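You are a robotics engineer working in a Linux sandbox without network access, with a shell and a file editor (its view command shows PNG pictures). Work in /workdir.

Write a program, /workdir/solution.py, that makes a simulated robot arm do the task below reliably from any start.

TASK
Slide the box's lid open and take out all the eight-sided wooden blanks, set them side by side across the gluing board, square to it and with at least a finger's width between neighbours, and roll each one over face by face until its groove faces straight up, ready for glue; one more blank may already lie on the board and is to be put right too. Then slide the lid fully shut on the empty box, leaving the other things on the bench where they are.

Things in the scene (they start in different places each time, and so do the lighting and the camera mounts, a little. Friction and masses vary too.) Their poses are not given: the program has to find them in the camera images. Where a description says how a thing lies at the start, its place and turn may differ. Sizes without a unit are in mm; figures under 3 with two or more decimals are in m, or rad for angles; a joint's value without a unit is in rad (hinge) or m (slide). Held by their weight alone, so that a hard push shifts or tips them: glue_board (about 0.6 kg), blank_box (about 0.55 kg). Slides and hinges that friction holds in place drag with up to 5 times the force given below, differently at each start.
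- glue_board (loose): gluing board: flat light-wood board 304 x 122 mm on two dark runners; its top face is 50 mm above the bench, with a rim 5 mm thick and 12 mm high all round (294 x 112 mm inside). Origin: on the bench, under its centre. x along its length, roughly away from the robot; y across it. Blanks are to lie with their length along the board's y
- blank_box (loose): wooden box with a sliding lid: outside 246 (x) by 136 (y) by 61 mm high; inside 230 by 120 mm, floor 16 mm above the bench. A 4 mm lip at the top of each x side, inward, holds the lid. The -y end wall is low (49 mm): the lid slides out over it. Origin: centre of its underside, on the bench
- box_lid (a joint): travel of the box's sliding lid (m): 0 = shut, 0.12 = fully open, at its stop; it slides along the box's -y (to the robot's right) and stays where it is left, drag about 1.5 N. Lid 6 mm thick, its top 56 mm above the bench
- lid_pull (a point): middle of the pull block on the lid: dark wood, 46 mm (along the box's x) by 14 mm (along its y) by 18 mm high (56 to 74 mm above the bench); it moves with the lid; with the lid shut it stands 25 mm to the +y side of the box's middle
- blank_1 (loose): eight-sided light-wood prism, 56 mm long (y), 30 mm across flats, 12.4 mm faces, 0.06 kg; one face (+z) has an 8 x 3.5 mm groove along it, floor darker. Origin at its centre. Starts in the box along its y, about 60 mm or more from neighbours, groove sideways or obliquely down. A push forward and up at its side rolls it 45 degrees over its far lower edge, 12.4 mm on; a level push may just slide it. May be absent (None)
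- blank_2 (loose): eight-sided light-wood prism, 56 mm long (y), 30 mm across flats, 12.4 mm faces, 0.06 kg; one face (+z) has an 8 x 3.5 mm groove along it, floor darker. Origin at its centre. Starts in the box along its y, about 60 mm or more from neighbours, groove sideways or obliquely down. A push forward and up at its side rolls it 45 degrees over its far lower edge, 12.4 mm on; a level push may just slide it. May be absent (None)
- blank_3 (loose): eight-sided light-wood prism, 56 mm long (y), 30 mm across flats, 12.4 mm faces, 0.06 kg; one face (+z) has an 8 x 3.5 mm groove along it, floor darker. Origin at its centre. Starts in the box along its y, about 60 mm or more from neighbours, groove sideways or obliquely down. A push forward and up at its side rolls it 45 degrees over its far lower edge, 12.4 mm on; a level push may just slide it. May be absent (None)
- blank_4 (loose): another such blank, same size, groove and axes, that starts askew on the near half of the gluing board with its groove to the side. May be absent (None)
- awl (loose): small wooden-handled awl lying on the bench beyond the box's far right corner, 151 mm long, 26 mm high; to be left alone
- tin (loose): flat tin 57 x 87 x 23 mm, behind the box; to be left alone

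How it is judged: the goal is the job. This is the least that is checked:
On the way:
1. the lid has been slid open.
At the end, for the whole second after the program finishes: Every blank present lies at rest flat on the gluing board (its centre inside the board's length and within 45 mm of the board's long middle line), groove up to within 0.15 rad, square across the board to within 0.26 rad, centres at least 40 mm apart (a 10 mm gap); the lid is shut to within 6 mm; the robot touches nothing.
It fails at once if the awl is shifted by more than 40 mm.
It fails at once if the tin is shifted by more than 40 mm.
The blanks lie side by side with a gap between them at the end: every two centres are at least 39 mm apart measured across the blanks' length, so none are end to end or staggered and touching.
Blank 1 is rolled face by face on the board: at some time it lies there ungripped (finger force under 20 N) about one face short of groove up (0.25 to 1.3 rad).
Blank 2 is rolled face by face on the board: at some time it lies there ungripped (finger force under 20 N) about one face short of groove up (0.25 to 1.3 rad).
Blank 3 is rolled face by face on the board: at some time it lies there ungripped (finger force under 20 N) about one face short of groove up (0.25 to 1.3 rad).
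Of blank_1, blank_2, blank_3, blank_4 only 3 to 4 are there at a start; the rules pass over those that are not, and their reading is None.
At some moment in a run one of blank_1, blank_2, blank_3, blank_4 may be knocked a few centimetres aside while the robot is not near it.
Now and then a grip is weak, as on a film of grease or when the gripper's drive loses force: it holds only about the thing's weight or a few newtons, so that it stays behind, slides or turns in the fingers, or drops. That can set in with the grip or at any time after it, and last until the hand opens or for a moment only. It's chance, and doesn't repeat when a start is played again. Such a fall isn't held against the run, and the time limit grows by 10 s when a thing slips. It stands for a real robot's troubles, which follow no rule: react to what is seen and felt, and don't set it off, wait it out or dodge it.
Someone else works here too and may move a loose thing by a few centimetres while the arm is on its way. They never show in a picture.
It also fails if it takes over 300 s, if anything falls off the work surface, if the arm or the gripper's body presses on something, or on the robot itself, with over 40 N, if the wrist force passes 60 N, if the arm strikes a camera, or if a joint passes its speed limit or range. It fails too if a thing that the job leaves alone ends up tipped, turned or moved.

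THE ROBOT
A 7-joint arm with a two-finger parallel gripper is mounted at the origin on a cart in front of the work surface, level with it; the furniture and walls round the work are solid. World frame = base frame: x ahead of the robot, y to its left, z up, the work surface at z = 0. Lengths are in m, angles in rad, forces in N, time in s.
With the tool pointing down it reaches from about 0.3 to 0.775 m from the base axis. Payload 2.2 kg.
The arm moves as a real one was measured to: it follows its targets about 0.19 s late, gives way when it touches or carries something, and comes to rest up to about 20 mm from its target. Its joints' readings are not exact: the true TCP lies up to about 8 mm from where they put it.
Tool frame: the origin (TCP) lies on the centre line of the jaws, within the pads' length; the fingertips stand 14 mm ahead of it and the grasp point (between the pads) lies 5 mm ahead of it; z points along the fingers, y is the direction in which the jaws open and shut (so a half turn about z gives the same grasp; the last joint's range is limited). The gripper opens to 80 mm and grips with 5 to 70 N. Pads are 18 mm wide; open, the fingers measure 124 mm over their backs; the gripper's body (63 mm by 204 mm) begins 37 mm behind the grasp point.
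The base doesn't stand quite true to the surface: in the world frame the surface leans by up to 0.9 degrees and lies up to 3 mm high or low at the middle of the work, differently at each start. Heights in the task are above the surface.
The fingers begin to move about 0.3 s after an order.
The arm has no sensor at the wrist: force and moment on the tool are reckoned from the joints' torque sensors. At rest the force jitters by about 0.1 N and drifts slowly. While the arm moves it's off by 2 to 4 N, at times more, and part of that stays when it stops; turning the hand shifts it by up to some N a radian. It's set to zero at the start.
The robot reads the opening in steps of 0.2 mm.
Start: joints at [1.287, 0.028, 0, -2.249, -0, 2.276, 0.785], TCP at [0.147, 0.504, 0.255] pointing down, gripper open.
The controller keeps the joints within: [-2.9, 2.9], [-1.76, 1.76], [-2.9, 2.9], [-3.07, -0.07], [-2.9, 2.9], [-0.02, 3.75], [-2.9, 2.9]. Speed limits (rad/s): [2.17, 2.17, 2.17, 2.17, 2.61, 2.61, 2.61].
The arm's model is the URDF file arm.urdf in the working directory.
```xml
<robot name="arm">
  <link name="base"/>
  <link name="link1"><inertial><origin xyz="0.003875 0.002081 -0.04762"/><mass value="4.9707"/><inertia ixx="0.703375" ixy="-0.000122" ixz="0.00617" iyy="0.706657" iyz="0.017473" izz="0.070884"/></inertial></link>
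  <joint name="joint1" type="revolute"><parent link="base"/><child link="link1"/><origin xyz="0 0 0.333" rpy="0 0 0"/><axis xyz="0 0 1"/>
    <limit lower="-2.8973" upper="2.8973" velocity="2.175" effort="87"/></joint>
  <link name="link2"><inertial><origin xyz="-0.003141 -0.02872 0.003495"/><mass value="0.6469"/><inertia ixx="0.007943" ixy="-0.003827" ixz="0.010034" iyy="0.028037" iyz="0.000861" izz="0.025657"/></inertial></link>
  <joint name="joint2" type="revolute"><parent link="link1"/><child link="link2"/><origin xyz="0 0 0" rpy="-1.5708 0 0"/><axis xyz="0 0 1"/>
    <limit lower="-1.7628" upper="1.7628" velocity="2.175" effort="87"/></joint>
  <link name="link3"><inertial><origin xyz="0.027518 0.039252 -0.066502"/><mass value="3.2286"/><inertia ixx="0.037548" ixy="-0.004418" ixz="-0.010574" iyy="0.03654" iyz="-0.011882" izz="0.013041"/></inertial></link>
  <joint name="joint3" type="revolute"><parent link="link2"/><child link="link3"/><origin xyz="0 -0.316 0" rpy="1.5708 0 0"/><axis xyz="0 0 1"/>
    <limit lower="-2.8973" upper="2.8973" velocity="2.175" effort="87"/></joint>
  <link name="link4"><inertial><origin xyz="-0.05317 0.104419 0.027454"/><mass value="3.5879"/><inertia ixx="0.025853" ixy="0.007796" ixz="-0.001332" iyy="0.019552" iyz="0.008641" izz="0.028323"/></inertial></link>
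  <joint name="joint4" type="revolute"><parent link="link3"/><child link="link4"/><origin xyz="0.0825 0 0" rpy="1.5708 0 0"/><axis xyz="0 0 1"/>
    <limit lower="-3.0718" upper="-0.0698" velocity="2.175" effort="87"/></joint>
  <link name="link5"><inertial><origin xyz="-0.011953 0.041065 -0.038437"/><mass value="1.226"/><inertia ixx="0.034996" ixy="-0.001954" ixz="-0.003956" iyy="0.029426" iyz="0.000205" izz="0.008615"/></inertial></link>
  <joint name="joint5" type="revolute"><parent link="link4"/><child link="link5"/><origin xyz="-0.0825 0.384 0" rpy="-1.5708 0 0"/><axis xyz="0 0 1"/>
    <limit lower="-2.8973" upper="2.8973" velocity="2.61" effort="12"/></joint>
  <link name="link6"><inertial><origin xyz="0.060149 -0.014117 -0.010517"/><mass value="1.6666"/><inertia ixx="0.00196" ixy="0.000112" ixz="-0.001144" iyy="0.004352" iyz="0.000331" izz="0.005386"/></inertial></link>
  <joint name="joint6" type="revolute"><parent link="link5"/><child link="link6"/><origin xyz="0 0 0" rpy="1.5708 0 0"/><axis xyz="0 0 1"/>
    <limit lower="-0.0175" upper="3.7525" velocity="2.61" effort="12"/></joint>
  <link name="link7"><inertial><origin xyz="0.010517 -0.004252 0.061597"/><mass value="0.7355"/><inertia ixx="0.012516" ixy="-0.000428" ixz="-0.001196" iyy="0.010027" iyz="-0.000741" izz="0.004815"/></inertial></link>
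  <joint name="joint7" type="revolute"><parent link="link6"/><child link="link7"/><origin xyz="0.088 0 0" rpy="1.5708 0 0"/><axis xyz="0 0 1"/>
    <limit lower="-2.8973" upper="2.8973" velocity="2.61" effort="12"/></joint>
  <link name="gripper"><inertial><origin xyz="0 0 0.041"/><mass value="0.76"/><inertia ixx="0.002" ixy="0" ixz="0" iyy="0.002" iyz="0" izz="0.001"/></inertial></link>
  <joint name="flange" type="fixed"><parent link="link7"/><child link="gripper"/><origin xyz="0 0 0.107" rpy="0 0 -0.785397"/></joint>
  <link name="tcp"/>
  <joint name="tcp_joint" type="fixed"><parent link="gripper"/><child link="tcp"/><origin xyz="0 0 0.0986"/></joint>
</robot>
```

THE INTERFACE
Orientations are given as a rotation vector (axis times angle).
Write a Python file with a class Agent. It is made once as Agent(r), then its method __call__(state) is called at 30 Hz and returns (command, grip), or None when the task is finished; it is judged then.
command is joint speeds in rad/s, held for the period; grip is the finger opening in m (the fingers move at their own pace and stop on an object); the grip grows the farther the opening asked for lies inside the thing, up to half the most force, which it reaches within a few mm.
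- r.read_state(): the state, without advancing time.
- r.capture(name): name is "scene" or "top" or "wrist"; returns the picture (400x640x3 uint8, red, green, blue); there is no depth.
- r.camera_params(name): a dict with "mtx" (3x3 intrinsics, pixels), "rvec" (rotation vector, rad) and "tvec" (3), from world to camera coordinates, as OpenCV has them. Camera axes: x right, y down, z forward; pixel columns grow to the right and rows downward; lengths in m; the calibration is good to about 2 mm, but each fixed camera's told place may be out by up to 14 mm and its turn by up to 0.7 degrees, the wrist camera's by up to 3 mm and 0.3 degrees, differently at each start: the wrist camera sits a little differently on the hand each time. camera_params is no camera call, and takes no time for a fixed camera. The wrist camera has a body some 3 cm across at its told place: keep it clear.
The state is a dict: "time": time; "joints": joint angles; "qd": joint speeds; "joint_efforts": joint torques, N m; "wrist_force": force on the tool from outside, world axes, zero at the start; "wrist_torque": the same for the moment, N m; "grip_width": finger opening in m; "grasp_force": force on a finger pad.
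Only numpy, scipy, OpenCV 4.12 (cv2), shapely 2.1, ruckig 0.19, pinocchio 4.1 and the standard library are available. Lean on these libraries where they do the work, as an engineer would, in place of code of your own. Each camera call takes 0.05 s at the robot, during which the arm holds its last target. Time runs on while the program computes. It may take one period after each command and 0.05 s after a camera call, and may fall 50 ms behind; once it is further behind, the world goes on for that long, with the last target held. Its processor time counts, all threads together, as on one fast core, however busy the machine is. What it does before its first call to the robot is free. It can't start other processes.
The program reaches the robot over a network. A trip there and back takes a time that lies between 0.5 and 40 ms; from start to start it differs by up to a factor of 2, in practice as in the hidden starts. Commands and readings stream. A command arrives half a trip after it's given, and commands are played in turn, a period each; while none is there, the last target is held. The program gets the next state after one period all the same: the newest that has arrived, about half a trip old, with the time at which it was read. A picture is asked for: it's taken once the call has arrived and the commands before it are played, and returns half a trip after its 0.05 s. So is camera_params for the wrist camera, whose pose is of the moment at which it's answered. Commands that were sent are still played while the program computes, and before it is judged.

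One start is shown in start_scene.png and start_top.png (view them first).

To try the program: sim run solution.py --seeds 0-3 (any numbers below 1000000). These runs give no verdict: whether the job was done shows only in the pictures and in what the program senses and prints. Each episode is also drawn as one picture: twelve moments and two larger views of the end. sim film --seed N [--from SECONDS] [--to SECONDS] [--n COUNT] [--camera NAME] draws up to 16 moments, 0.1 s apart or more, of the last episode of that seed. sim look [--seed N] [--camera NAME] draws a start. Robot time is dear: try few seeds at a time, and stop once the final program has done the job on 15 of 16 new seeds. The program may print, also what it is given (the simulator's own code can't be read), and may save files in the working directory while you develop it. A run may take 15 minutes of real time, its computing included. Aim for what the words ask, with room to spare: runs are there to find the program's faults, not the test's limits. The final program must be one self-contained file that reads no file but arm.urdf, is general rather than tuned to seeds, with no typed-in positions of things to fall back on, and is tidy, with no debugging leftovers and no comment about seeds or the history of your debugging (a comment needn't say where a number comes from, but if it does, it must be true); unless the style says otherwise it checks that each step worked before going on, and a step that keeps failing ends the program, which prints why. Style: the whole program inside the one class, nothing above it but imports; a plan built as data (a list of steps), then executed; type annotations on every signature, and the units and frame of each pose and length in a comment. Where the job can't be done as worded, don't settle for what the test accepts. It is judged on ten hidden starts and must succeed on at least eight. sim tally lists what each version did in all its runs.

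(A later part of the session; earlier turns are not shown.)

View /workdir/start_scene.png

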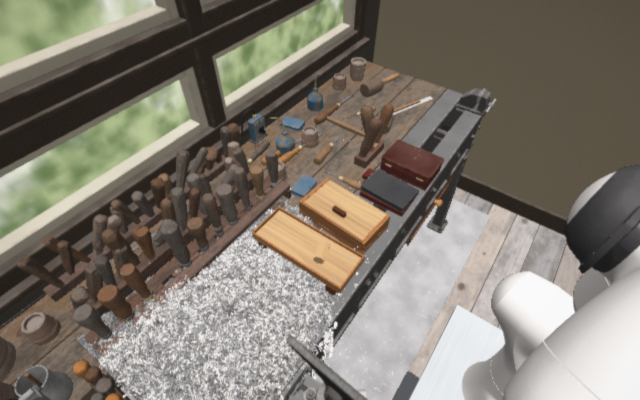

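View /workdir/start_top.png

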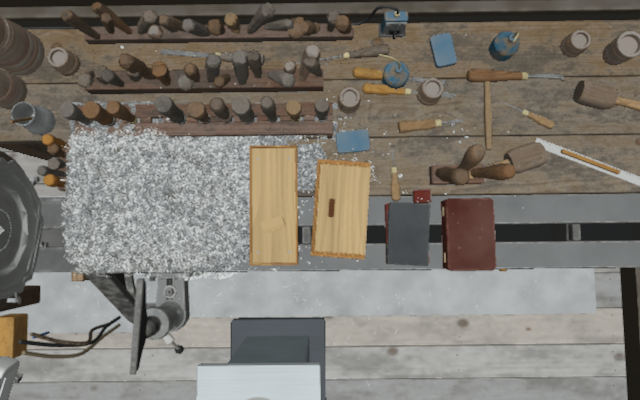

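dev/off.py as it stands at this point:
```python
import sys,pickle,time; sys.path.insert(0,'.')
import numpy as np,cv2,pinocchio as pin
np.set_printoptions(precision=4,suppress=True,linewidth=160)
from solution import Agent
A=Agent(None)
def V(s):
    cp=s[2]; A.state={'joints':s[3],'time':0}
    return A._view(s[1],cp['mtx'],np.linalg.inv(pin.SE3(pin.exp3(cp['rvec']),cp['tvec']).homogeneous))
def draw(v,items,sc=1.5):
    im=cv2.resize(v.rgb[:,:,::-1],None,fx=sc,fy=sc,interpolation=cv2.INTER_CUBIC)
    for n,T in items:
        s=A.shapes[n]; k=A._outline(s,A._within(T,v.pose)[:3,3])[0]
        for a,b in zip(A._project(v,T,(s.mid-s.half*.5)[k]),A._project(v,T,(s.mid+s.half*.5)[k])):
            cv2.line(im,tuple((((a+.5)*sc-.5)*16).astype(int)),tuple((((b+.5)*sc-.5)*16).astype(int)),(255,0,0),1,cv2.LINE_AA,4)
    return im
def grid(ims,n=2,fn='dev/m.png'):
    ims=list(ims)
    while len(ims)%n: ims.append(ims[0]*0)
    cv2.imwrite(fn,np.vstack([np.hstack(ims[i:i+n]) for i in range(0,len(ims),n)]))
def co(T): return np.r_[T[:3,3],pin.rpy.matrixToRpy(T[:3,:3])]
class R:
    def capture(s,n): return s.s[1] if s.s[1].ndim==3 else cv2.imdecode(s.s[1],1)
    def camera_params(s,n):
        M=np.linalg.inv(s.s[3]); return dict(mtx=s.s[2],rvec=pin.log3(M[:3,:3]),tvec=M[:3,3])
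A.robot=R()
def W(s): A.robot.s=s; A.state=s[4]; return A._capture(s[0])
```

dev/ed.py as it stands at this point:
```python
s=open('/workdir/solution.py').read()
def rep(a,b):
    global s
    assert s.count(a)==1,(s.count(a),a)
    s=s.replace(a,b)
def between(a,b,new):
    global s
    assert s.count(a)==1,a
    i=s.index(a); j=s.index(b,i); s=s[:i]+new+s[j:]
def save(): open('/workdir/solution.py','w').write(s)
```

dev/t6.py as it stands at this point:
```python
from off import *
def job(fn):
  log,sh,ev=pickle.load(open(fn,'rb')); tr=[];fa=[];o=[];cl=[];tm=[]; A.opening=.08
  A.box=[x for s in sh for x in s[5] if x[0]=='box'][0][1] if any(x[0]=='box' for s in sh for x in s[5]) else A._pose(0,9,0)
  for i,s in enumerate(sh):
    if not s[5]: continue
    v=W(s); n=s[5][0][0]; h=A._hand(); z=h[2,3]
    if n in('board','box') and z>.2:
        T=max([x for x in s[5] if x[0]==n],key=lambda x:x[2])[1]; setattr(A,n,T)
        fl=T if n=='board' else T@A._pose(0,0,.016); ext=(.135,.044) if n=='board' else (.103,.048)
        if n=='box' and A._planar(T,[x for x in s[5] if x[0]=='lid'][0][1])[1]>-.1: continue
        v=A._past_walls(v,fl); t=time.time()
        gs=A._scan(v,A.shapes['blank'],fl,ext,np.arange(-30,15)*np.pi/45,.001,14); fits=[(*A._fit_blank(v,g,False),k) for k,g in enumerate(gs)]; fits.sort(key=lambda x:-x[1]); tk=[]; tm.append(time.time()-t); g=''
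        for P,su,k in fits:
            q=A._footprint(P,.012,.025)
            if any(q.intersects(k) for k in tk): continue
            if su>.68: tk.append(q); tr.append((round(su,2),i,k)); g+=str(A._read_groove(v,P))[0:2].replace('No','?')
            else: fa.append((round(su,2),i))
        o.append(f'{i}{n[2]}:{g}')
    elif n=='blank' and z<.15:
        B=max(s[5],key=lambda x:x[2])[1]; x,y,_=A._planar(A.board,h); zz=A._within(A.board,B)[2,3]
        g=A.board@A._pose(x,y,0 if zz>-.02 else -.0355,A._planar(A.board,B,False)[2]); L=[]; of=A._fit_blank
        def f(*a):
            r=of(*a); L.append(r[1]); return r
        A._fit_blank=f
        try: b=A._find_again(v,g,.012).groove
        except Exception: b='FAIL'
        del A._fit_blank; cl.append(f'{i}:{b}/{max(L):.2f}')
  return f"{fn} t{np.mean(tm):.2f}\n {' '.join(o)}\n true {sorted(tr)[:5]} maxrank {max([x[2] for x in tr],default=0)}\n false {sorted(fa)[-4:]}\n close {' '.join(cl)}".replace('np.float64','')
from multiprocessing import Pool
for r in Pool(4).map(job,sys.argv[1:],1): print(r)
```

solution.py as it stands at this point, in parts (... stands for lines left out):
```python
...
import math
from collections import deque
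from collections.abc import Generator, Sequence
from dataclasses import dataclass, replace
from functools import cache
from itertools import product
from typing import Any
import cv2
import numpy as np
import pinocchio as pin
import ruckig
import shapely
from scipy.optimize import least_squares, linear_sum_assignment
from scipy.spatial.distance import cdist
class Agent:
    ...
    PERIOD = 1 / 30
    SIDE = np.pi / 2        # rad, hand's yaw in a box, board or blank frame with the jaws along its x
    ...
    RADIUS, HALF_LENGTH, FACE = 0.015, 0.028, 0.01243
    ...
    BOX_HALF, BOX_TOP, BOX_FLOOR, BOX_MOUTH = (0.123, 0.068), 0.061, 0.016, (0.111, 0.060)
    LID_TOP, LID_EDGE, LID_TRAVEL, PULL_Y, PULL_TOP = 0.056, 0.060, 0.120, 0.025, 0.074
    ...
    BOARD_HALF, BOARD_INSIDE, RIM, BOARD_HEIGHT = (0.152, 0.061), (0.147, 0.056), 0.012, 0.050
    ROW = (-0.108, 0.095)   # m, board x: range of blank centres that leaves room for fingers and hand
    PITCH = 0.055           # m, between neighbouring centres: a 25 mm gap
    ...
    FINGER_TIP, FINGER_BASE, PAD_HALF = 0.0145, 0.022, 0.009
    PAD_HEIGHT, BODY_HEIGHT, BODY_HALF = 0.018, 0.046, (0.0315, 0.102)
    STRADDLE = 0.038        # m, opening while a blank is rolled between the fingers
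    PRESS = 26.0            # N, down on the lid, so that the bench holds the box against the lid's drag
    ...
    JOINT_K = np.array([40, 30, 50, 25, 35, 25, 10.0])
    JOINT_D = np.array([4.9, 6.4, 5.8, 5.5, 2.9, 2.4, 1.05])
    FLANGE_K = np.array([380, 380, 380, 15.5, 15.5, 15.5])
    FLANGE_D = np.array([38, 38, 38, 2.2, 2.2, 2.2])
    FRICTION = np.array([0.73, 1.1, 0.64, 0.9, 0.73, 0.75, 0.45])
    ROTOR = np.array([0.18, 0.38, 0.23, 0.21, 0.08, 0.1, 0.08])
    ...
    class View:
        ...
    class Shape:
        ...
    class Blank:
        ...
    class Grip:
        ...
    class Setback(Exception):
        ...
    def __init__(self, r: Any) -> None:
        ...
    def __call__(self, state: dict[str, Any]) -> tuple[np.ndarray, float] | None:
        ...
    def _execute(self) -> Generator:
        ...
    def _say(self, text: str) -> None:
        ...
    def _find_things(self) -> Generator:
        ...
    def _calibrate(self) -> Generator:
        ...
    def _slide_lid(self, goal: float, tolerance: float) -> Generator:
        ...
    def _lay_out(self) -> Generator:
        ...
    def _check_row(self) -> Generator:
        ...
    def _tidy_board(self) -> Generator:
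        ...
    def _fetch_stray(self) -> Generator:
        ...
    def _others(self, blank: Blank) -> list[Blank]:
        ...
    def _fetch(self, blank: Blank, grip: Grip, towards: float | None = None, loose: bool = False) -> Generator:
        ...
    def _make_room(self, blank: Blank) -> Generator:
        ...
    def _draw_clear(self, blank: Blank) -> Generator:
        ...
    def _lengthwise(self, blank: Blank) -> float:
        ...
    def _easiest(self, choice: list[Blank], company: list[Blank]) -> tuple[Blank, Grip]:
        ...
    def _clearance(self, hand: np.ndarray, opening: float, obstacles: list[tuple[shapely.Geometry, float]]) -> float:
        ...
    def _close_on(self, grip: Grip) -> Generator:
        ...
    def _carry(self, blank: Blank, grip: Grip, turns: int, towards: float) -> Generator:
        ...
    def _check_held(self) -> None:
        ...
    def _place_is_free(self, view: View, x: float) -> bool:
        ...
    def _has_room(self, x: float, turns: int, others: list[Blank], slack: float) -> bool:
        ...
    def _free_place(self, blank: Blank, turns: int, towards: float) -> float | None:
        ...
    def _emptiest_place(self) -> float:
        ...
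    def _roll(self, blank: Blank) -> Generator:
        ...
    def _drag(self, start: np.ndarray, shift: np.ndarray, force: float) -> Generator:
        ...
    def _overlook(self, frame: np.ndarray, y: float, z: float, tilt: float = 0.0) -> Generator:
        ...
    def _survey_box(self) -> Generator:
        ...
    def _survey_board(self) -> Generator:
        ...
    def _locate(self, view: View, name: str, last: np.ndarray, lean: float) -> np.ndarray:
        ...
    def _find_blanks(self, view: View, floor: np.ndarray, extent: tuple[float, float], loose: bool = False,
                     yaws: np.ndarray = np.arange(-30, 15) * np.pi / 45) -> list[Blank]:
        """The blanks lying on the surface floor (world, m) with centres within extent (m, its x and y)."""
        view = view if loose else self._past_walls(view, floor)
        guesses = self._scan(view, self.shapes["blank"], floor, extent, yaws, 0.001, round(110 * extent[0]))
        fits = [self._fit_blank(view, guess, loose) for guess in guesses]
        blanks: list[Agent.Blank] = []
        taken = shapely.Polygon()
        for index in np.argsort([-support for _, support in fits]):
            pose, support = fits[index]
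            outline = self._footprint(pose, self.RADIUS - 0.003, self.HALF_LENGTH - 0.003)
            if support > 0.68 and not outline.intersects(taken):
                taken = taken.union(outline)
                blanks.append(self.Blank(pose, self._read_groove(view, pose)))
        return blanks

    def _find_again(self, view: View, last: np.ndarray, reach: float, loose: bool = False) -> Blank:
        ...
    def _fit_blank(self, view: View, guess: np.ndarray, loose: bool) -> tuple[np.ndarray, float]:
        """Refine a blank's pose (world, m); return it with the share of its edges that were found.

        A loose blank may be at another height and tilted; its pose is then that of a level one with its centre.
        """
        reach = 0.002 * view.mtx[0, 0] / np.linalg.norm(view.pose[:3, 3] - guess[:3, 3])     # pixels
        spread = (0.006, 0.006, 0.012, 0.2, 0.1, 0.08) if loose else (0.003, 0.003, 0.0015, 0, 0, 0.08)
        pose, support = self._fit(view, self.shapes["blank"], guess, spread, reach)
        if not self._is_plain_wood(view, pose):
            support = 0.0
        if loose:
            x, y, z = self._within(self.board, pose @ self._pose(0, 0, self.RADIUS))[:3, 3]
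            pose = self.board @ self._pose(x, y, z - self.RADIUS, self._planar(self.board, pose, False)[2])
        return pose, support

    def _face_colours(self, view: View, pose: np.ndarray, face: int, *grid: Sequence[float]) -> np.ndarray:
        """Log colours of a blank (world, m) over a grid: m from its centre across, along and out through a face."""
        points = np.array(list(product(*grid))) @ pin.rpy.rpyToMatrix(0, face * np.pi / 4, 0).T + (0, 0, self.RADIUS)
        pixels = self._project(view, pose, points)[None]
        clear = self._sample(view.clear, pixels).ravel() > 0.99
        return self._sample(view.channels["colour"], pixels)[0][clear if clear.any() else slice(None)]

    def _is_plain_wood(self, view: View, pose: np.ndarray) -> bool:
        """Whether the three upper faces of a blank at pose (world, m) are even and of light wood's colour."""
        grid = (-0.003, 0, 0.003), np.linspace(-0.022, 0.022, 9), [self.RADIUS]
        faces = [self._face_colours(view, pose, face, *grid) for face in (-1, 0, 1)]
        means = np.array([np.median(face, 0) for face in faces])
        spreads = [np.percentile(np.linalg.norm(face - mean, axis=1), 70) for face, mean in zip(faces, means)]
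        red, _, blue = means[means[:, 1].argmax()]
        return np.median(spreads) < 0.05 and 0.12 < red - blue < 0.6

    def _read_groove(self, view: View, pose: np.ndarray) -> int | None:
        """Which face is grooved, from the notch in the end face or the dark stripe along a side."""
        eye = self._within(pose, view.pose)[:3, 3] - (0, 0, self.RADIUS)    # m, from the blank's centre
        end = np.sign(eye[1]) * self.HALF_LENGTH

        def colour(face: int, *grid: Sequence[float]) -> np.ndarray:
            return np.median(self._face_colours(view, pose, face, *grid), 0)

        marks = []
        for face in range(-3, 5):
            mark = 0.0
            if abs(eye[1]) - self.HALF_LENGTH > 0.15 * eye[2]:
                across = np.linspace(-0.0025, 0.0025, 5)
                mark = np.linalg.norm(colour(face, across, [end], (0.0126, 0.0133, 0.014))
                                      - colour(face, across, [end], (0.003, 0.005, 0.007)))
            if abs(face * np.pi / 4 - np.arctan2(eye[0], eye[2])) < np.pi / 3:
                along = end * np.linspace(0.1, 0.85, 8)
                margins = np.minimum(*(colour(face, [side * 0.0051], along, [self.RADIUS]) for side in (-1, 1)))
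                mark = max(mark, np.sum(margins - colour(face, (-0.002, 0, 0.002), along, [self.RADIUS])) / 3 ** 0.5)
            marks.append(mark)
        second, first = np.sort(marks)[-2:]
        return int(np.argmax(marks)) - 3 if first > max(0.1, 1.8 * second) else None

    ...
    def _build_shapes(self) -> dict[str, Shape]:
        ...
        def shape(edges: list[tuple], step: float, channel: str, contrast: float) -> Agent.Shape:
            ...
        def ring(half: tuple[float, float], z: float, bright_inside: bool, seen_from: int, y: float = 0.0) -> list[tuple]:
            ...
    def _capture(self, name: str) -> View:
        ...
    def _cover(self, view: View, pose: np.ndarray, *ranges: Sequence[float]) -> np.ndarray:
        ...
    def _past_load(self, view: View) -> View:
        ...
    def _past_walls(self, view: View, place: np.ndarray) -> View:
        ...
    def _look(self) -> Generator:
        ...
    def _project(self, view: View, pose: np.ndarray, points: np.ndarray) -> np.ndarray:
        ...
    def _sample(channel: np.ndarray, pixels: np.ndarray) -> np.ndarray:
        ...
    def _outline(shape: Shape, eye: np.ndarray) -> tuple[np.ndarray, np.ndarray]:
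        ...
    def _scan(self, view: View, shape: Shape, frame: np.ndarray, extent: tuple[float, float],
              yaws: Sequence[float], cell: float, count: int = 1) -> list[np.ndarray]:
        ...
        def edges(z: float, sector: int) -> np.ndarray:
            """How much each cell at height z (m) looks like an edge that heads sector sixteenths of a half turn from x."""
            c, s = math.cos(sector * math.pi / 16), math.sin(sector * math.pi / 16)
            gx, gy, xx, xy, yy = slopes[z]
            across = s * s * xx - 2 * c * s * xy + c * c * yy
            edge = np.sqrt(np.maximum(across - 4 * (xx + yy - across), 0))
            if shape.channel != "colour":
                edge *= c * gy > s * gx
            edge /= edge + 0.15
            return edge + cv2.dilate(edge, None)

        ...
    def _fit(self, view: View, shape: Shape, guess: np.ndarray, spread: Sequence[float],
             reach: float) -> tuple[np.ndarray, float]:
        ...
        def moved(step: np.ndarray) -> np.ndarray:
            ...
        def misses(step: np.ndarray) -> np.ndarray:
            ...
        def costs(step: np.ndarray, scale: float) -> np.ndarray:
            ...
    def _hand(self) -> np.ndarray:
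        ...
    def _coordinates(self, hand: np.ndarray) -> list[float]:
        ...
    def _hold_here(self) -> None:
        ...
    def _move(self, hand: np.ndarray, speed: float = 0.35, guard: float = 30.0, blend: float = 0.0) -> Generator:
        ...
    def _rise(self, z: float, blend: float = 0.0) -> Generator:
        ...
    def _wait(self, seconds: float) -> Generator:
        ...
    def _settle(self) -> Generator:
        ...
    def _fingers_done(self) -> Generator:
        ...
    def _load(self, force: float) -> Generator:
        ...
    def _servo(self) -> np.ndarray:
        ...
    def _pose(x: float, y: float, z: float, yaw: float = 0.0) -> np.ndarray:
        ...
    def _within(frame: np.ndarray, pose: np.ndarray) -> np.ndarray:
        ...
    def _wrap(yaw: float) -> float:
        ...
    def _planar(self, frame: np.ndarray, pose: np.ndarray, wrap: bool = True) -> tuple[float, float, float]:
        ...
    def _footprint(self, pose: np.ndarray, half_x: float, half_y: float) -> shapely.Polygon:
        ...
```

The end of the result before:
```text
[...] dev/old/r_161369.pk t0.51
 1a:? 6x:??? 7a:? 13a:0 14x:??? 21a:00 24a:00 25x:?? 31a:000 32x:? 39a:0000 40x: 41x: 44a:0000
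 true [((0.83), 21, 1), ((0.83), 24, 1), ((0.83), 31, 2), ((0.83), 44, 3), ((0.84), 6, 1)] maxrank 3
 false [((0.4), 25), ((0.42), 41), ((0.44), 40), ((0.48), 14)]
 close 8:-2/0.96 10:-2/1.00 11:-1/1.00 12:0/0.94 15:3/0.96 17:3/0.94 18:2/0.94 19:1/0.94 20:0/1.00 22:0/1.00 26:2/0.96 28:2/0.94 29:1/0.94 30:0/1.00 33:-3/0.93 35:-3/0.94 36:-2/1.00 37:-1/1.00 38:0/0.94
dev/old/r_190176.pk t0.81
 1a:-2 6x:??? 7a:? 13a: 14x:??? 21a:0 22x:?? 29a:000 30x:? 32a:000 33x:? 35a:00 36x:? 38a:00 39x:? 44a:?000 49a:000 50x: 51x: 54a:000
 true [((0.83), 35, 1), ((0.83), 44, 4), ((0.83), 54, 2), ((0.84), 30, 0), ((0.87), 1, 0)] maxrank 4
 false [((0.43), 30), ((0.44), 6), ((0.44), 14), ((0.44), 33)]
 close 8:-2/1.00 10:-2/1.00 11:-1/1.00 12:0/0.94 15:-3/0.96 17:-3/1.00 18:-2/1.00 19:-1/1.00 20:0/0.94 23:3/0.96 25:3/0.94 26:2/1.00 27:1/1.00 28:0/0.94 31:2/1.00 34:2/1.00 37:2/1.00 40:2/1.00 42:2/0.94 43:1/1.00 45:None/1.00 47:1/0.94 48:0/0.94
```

```bash
cd /workdir; cat > dev/t7.py <<'E'
from off import *
ims=[]; A.opening=.08
for a in sys.argv[1:]:
    tag,i=a.split(':'); log,sh,ev=pickle.load(open(f'dev/old/r_{tag}.pk','rb')); s=sh[int(i)]
    A.box=[x for q in sh for x in q[5] if x[0]=='box'][0][1]; A.board=[x for q in sh for x in q[5] if x[0]=='board'][0][1]
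    v=W(s); n=s[5][0][0]; T=max([x for x in s[5] if x[0]==n],key=lambda x:x[2])[1]; setattr(A,n,T)
    fl=T if n=='board' else T@A._pose(0,0,.016); ext=(.135,.044) if n=='board' else (.103,.048); v=A._past_walls(v,fl)
    gs=A._scan(v,A.shapes['blank'],fl,ext,np.arange(-30,15)*np.pi/45,.001,14); it=[]
    print(a)
    for g in gs:
        P,su=A._fit(v,A.shapes['blank'],g,(0.003, 0.003, 0.0015, 0, 0, 0.08),3.3); w=A._is_plain_wood(v,P)
        if su>.5: print('  ',np.array(A._planar(fl,g)),co(A._within(fl,P))[[0,1,2,5]],round(su,2),w); it.append(('blank',P))
    ims.append(draw(v,it))
grid(ims)
E
OMP_NUM_THREADS=1 python dev/t7.py 149217:22 149217:23 190176:13 190176:54 140470:14 145464:36
```

View /workdir/dev/m.png

```text
149217:22
   [-0.085   0.011   0.2094] [-0.0853  0.0108 -0.0006  0.1843] 0.87 True
   [ 0.093 -0.001  0.   ] [ 0.0933 -0.0007 -0.0008 -0.0063] 0.92 False
149217:23
   [-0.058  0.002  0.   ] [-0.0568  0.0038  0.0019  0.0073] 0.88 False
   [0.003 0.008 0.   ] [ 0.003   0.0096  0.0014 -0.0121] 1.0 False
   [-0.07    0.015  -1.5359] [-0.07    0.0152  0.0011 -1.559 ] 0.51 False
   [-0.027  0.     0.   ] [-0.0273 -0.0004 -0.001  -0.0043] 0.55 False
   [-0.027  0.017  0.   ] [-0.0272  0.0174 -0.0004 -0.0045] 0.68 True
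   [-0.042   0.016  -1.5359] [-0.0402  0.0155 -0.0004 -1.575 ] 0.54 False
   [-0.028 -0.023  0.   ] [-0.0275 -0.0231 -0.0012 -0.0059] 0.56 True
190176:13
190176:54
   [-0.05  -0.003  0.   ] [-0.0497 -0.0032  0.0001 -0.0079] 0.87 True
   [ 0.042 -0.002  0.   ] [ 0.042  -0.0027 -0.0004 -0.0067] 0.87 True
   [-0.106 -0.003  0.   ] [-0.1066 -0.0036 -0.0005 -0.0068] 0.83 True
140470:14
   [ 0.001 -0.003  0.   ] [ 0.0012 -0.0019  0.0015 -0.0104] 1.0 True
   [-0.059  0.     0.   ] [-0.0589  0.0014  0.0017 -0.0248] 0.91 True
   [ 0.062  -0.003   0.0698] [ 0.0612 -0.0026  0.0012  0.074 ] 0.97 True
   [ 0.033  -0.021   0.0698] [ 0.0321 -0.0214  0.0008  0.0239] 0.55 False
   [-0.029 -0.005  0.   ] [-0.0291 -0.0043  0.0012 -0.0109] 0.66 False
   [ 0.031 -0.005  0.   ] [ 0.0317 -0.0044 -0.001  -0.0071] 0.53 False
   [-0.03  -0.022  0.   ] [-0.0292 -0.021   0.0019 -0.0097] 0.52 False
   [-0.029  0.019  0.   ] [-0.0288  0.0195 -0.0003 -0.0121] 0.71 True
145464:36
   [-0.106 -0.003  0.   ] [-0.1064 -0.0035 -0.0003  0.0067] 0.84 True
   [ 0.034 -0.002  0.   ] [ 0.0349 -0.0024  0.     -0.016 ] 0.73 True
   [ 0.093 -0.001  0.   ] [ 0.0935 -0.0013 -0.0002 -0.0056] 0.91 True
```

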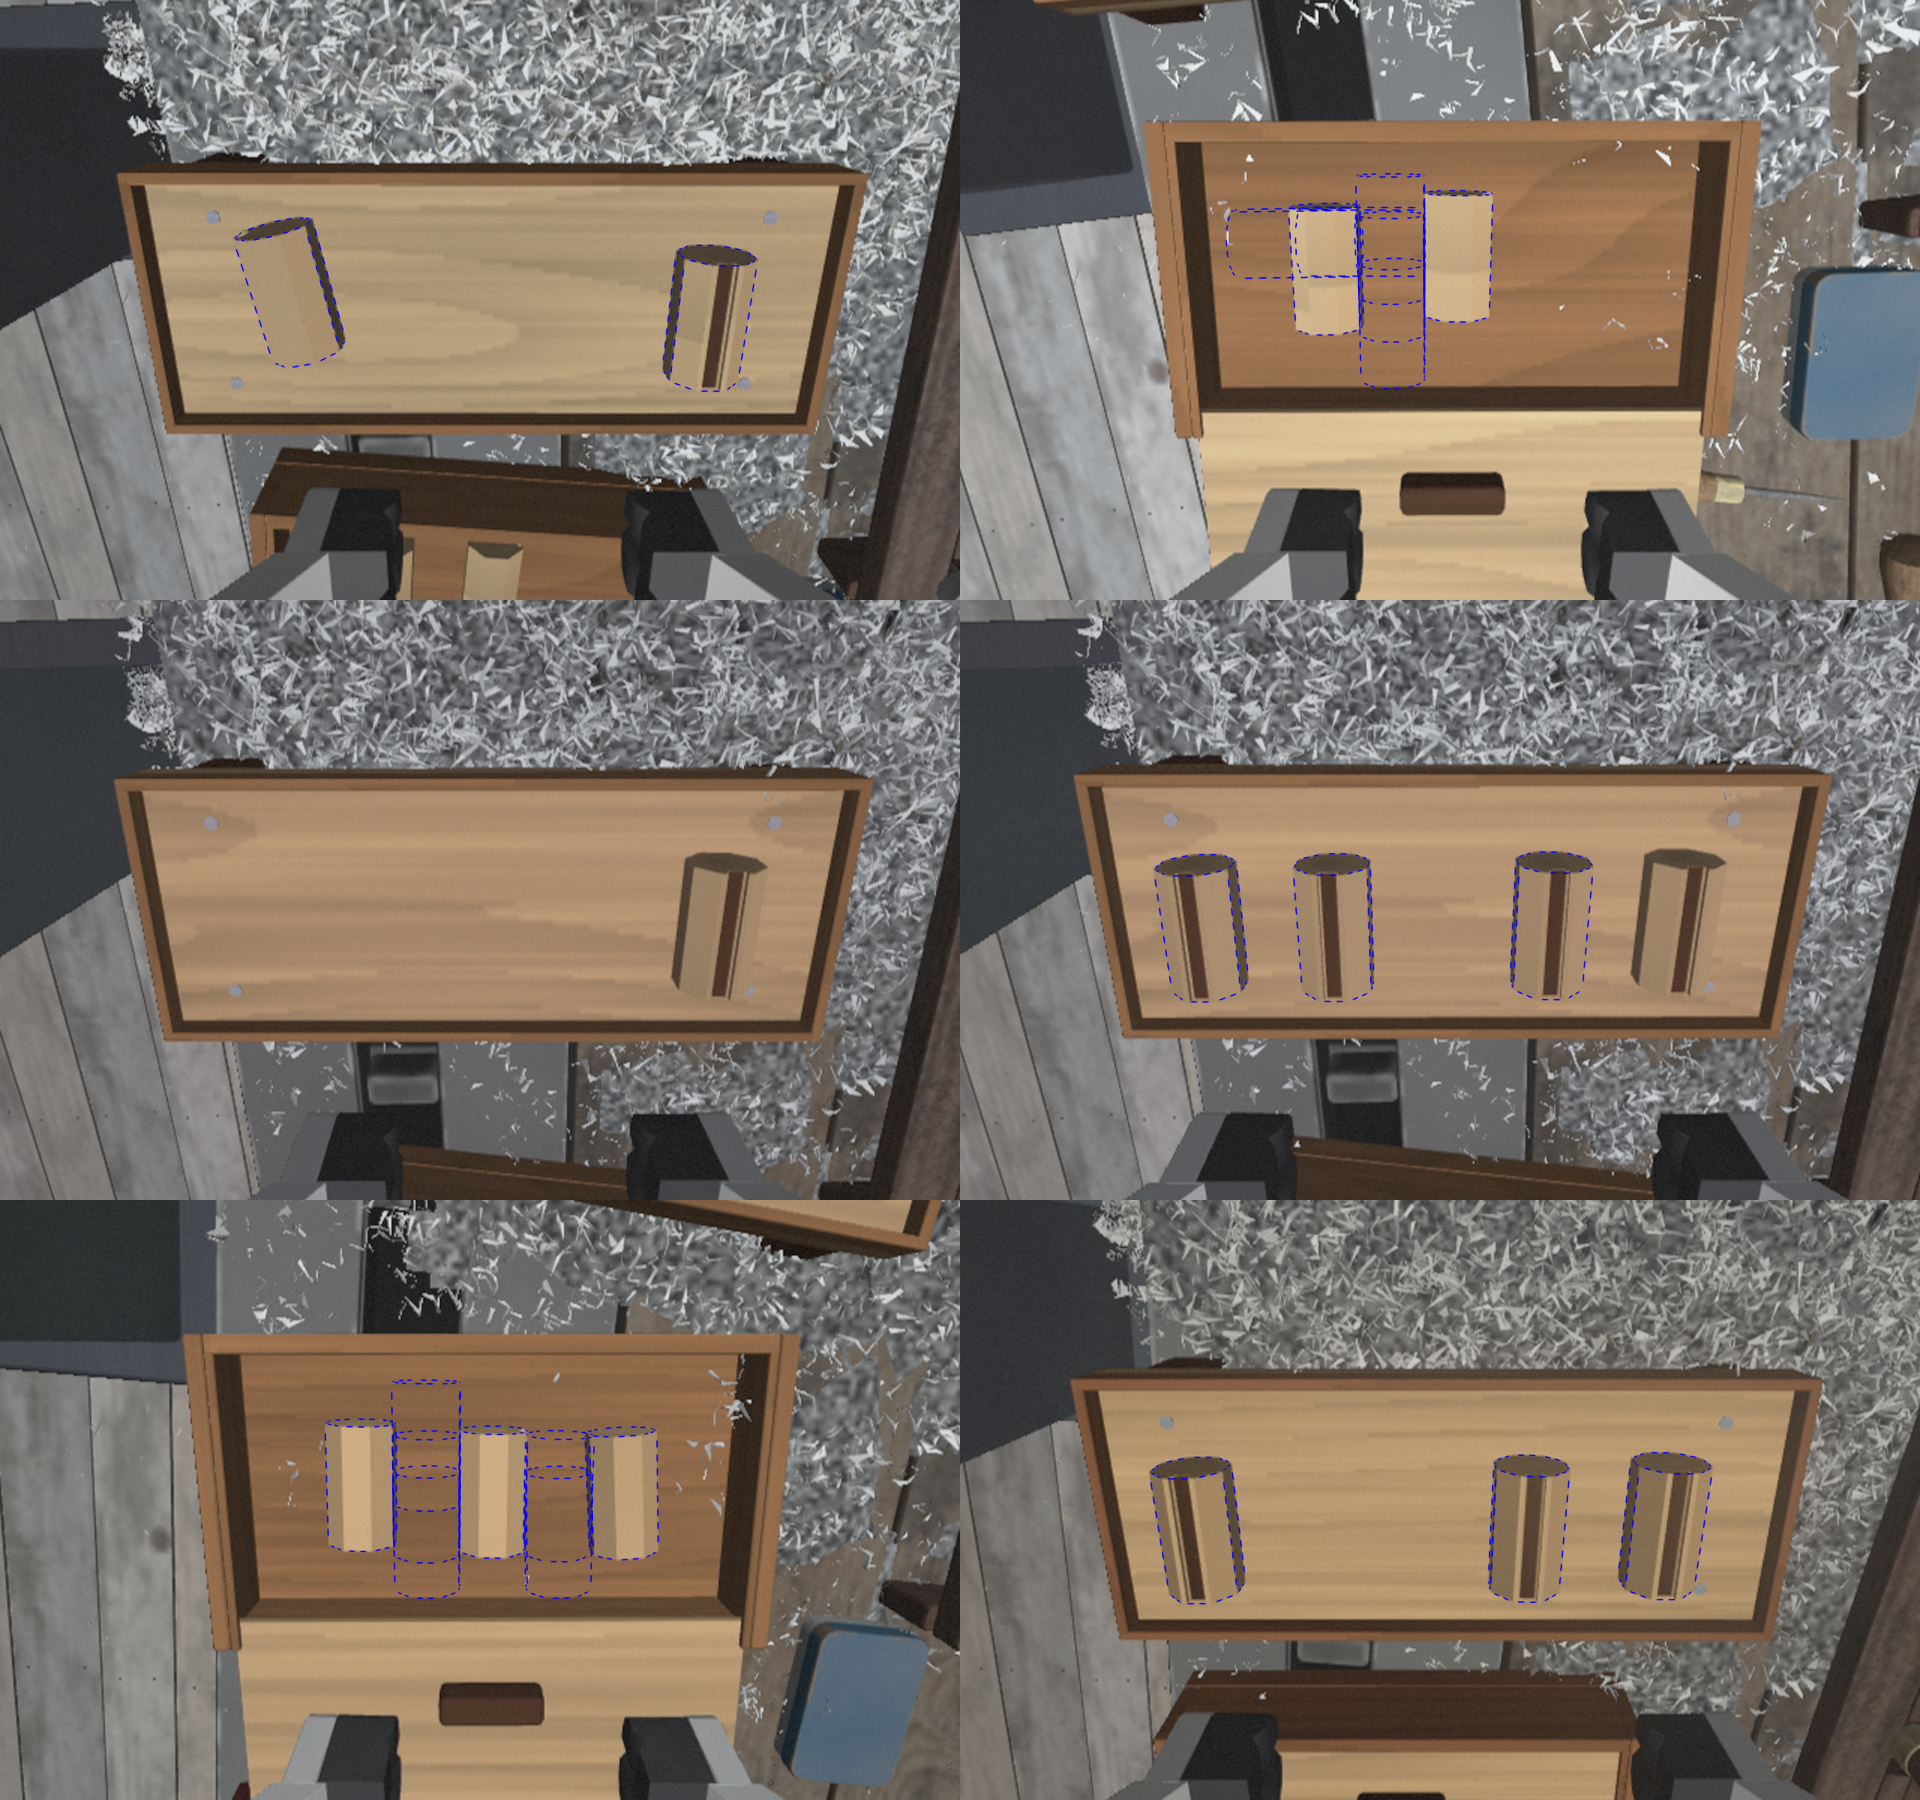

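```bash
cd /workdir; cat > dev/e6.py <<'E'
from ed import *
rep('''            edge = np.sqrt(np.maximum(across - 4 * (xx + yy - across), 0))
''','''            edge = np.maximum(across - 3 * (xx + yy - across), 0)
''')
rep("edge /= edge + 0.15\n","edge /= edge + 0.15 ** 2\n")
rep('''        guesses = self._scan(view, self.shapes["blank"], floor, extent, yaws, 0.001, round(110 * extent[0]))
''','''        tiles = math.ceil(extent[0] / 0.05)     # the perspective is taken as even within each
        half = extent[0] / tiles
        guesses = [guess for tile in range(tiles)
                   for guess in self._scan(view, self.shapes["blank"], floor @ self._pose((2 * tile + 1) * half - extent[0], 0, 0),
                                           (half, extent[1]), yaws, 0.001, 7)]
''')
between("    def _is_plain_wood","    def _read_groove",'''    def _looks_like_blank(self, view: View, pose: np.ndarray) -> bool:
        """Whether a blank at pose (world, m) has light wood on top, set off from its upright face or its surroundings."""
        across, along = (-0.003, 0, 0.003), np.linspace(-0.022, 0.022, 9)
        tops = np.array([np.median(self._face_colours(view, pose, face, across, along, [self.RADIUS]), 0) for face in (-1, 0, 1)])
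        top = tops[tops[:, 1].argmax()]
        eye = self._within(pose, view.pose)[:3, 3]      # m, blank frame
        if abs(eye[1]) - self.HALF_LENGTH > abs(eye[0]) - self.RADIUS:
            upright = self._face_colours(view, pose, 0, along / 3, [np.sign(eye[1]) * self.HALF_LENGTH], (-0.002, 0.002, 0.006))
        else:
            upright = self._face_colours(view, pose, 2 * np.sign(eye[0]), (-0.005, -0.002, 0.005), along, [self.RADIUS])
        around = np.median(view.channels["colour"][::8, ::8][view.clear[::8, ::8] > 0], 0)
        stands_out = top[1] - np.median(upright[:, 1]) > 0.15 or (top - around)[2] - (top - around)[0] > 0.08
        return stands_out and np.all(tops[:, 0] - tops[:, 2] > 0.1) and top[0] - top[2] < 0.6

''')
rep("self._is_plain_wood(view, pose)","self._looks_like_blank(view, pose)")
save()
E
python dev/e6.py; python - <<'E'
s=open('/workdir/dev/t6.py').read()
s=s.replace("gs=A._scan(v,A.shapes['blank'],fl,ext,np.arange(-30,15)*np.pi/45,.001,14); fits=[(*A._fit_blank(v,g,False),k) for k,g in enumerate(gs)]","gs=[(k,g) for x in (-1,0,1) for k,g in enumerate(A._scan(v,A.shapes['blank'],fl@A._pose(x*ext[0]*2/3,0,0),(ext[0]/3,ext[1]),np.arange(-30,15)*np.pi/45,.001,7))]; fits=[(*A._fit_blank(v,g,False),k) for k,g in gs]")
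s=s.replace("\\n close {' '.join(cl)}","\\n close {' '.join(c for c in cl if 'None' in c or float(c[-4:])<.9)}")
open('/workdir/dev/t6.py','w').write(s)
E
OMP_NUM_THREADS=1 python dev/t6.py dev/old/r_*.pk
```

```text
dev/old/r_140470.pk t1.08
 1a:-2 6x:??? 7a:-2 13a:0 14x:??? 20a:00 21x:?? 28a:000 31a:000 32x:? 36a:000 37x:? 41a:000 42x:? 49a:0000 50x: 51x: 54a:0000
 true [((0.84), 28, 5), ((0.87), 41, 0), ((0.87), 54, 0), ((0.88), 14, 0), ((0.88), 37, 0)] maxrank 5
 false [((0.46), 13), ((0.46), 36), ((0.46), 36), ((0.47), 36)]
 close 
dev/old/r_142628.pk t0.98
 1a:-2 6x:??? 7a:-2 8x:??? 13a:-2? 14x:?? 17a:-2? 18x:?? 21a:?-2 22x:?? 25a:?-2 26x:??
 true [((0.87), 13, 1), ((0.87), 17, 1), ((0.88), 6, 0), ((0.88), 8, 0), ((0.88), 14, 0)] maxrank 1
 false [(0.0, 26), (0.0, 26), (0.0, 26), (0.0, 26)]
 close 
dev/old/r_145464.pk t1.14
 1a:-2 6x:?? 7a:? 13a:0 14x:?? 20a:00 21x:? 23a:00 24x:? 31a:000 32x: 33x: 36a:000
 true [((0.73), 36, 0), ((0.84), 36, 0), ((0.87), 13, 0), ((0.87), 31, 0), ((0.88), 20, 0)] maxrank 0
 false [(0.0, 33), (0.0, 33), (0.0, 36), (0.0, 36)]
 close 22:None/1.00
dev/old/r_147056.pk t0.97
 1a:-2 6x:??? 7a:-2 13a:0 14x:??? 21a:00 22x:?? 29a:000 30x:? 32a:000 33x:? 39a:0000 40x: 43a:0000 44x: 46a:0000 47x: 50a:0000 51x: 53a:0000 54x: 57a:0000 58x:
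 true [((0.87), 46, 1), ((0.88), 21, 0), ((0.88), 29, 0), ((0.88), 32, 0), ((0.88), 32, 0)] maxrank 1
 false [((0.47), 21), ((0.47), 39), ((0.5), 13), ((0.53), 29)]
 close 31:None/0.91 42:FAIL/0.53 45:FAIL/0.50 49:FAIL/0.40 52:FAIL/0.00 56:FAIL/0.00 60:FAIL/0.26
dev/old/r_149217.pk t0.81
 1a:-2 6x:??? 7a:-2 8x:??? 10a:-2 11x:??? 15a:-2-3 22a:0-2 23x:?? 28a:-20 33a:1-2
 true [((0.83), 28, 0), ((0.86), 33, 0), ((0.87), 1, 0), ((0.87), 7, 0), ((0.87), 10, 0)] maxrank 0
 false [(0.0, 33), (0.0, 33), (0.0, 33), (0.0, 33)]
 close 16:-3/0.88
dev/old/r_161369.pk t0.72
 1a:? 6x:??? 7a:? 13a:0 14x:??? 21a:00 24a:00 25x:?? 31a:000 32x:? 39a:0000 40x: 41x: 44a:0000
 true [((0.83), 21, 0), ((0.83), 24, 0), ((0.83), 31, 0), ((0.83), 44, 0), ((0.84), 6, 0)] maxrank 2
 false [(0.0, 41), (0.0, 41), (0.0, 44), ((0.31), 21)]
 close 
dev/old/r_190176.pk t0.73
 1a:-2 6x:??? 7a:? 13a:0 14x:??? 21a:00 22x:?? 29a:000 30x:? 32a:000 33x:? 35a:000 36x:? 38a:000 39x:? 44a:?000 49a:0000 50x: 51x: 54a:0000
 true [((0.83), 21, 0), ((0.83), 35, 0), ((0.83), 54, 0), ((0.87), 1, 0), ((0.87), 7, 0)] maxrank 1
 false [((0.38), 32), ((0.38), 49), ((0.44), 13), ((0.48), 21)]
 close 45:None/1.00
```

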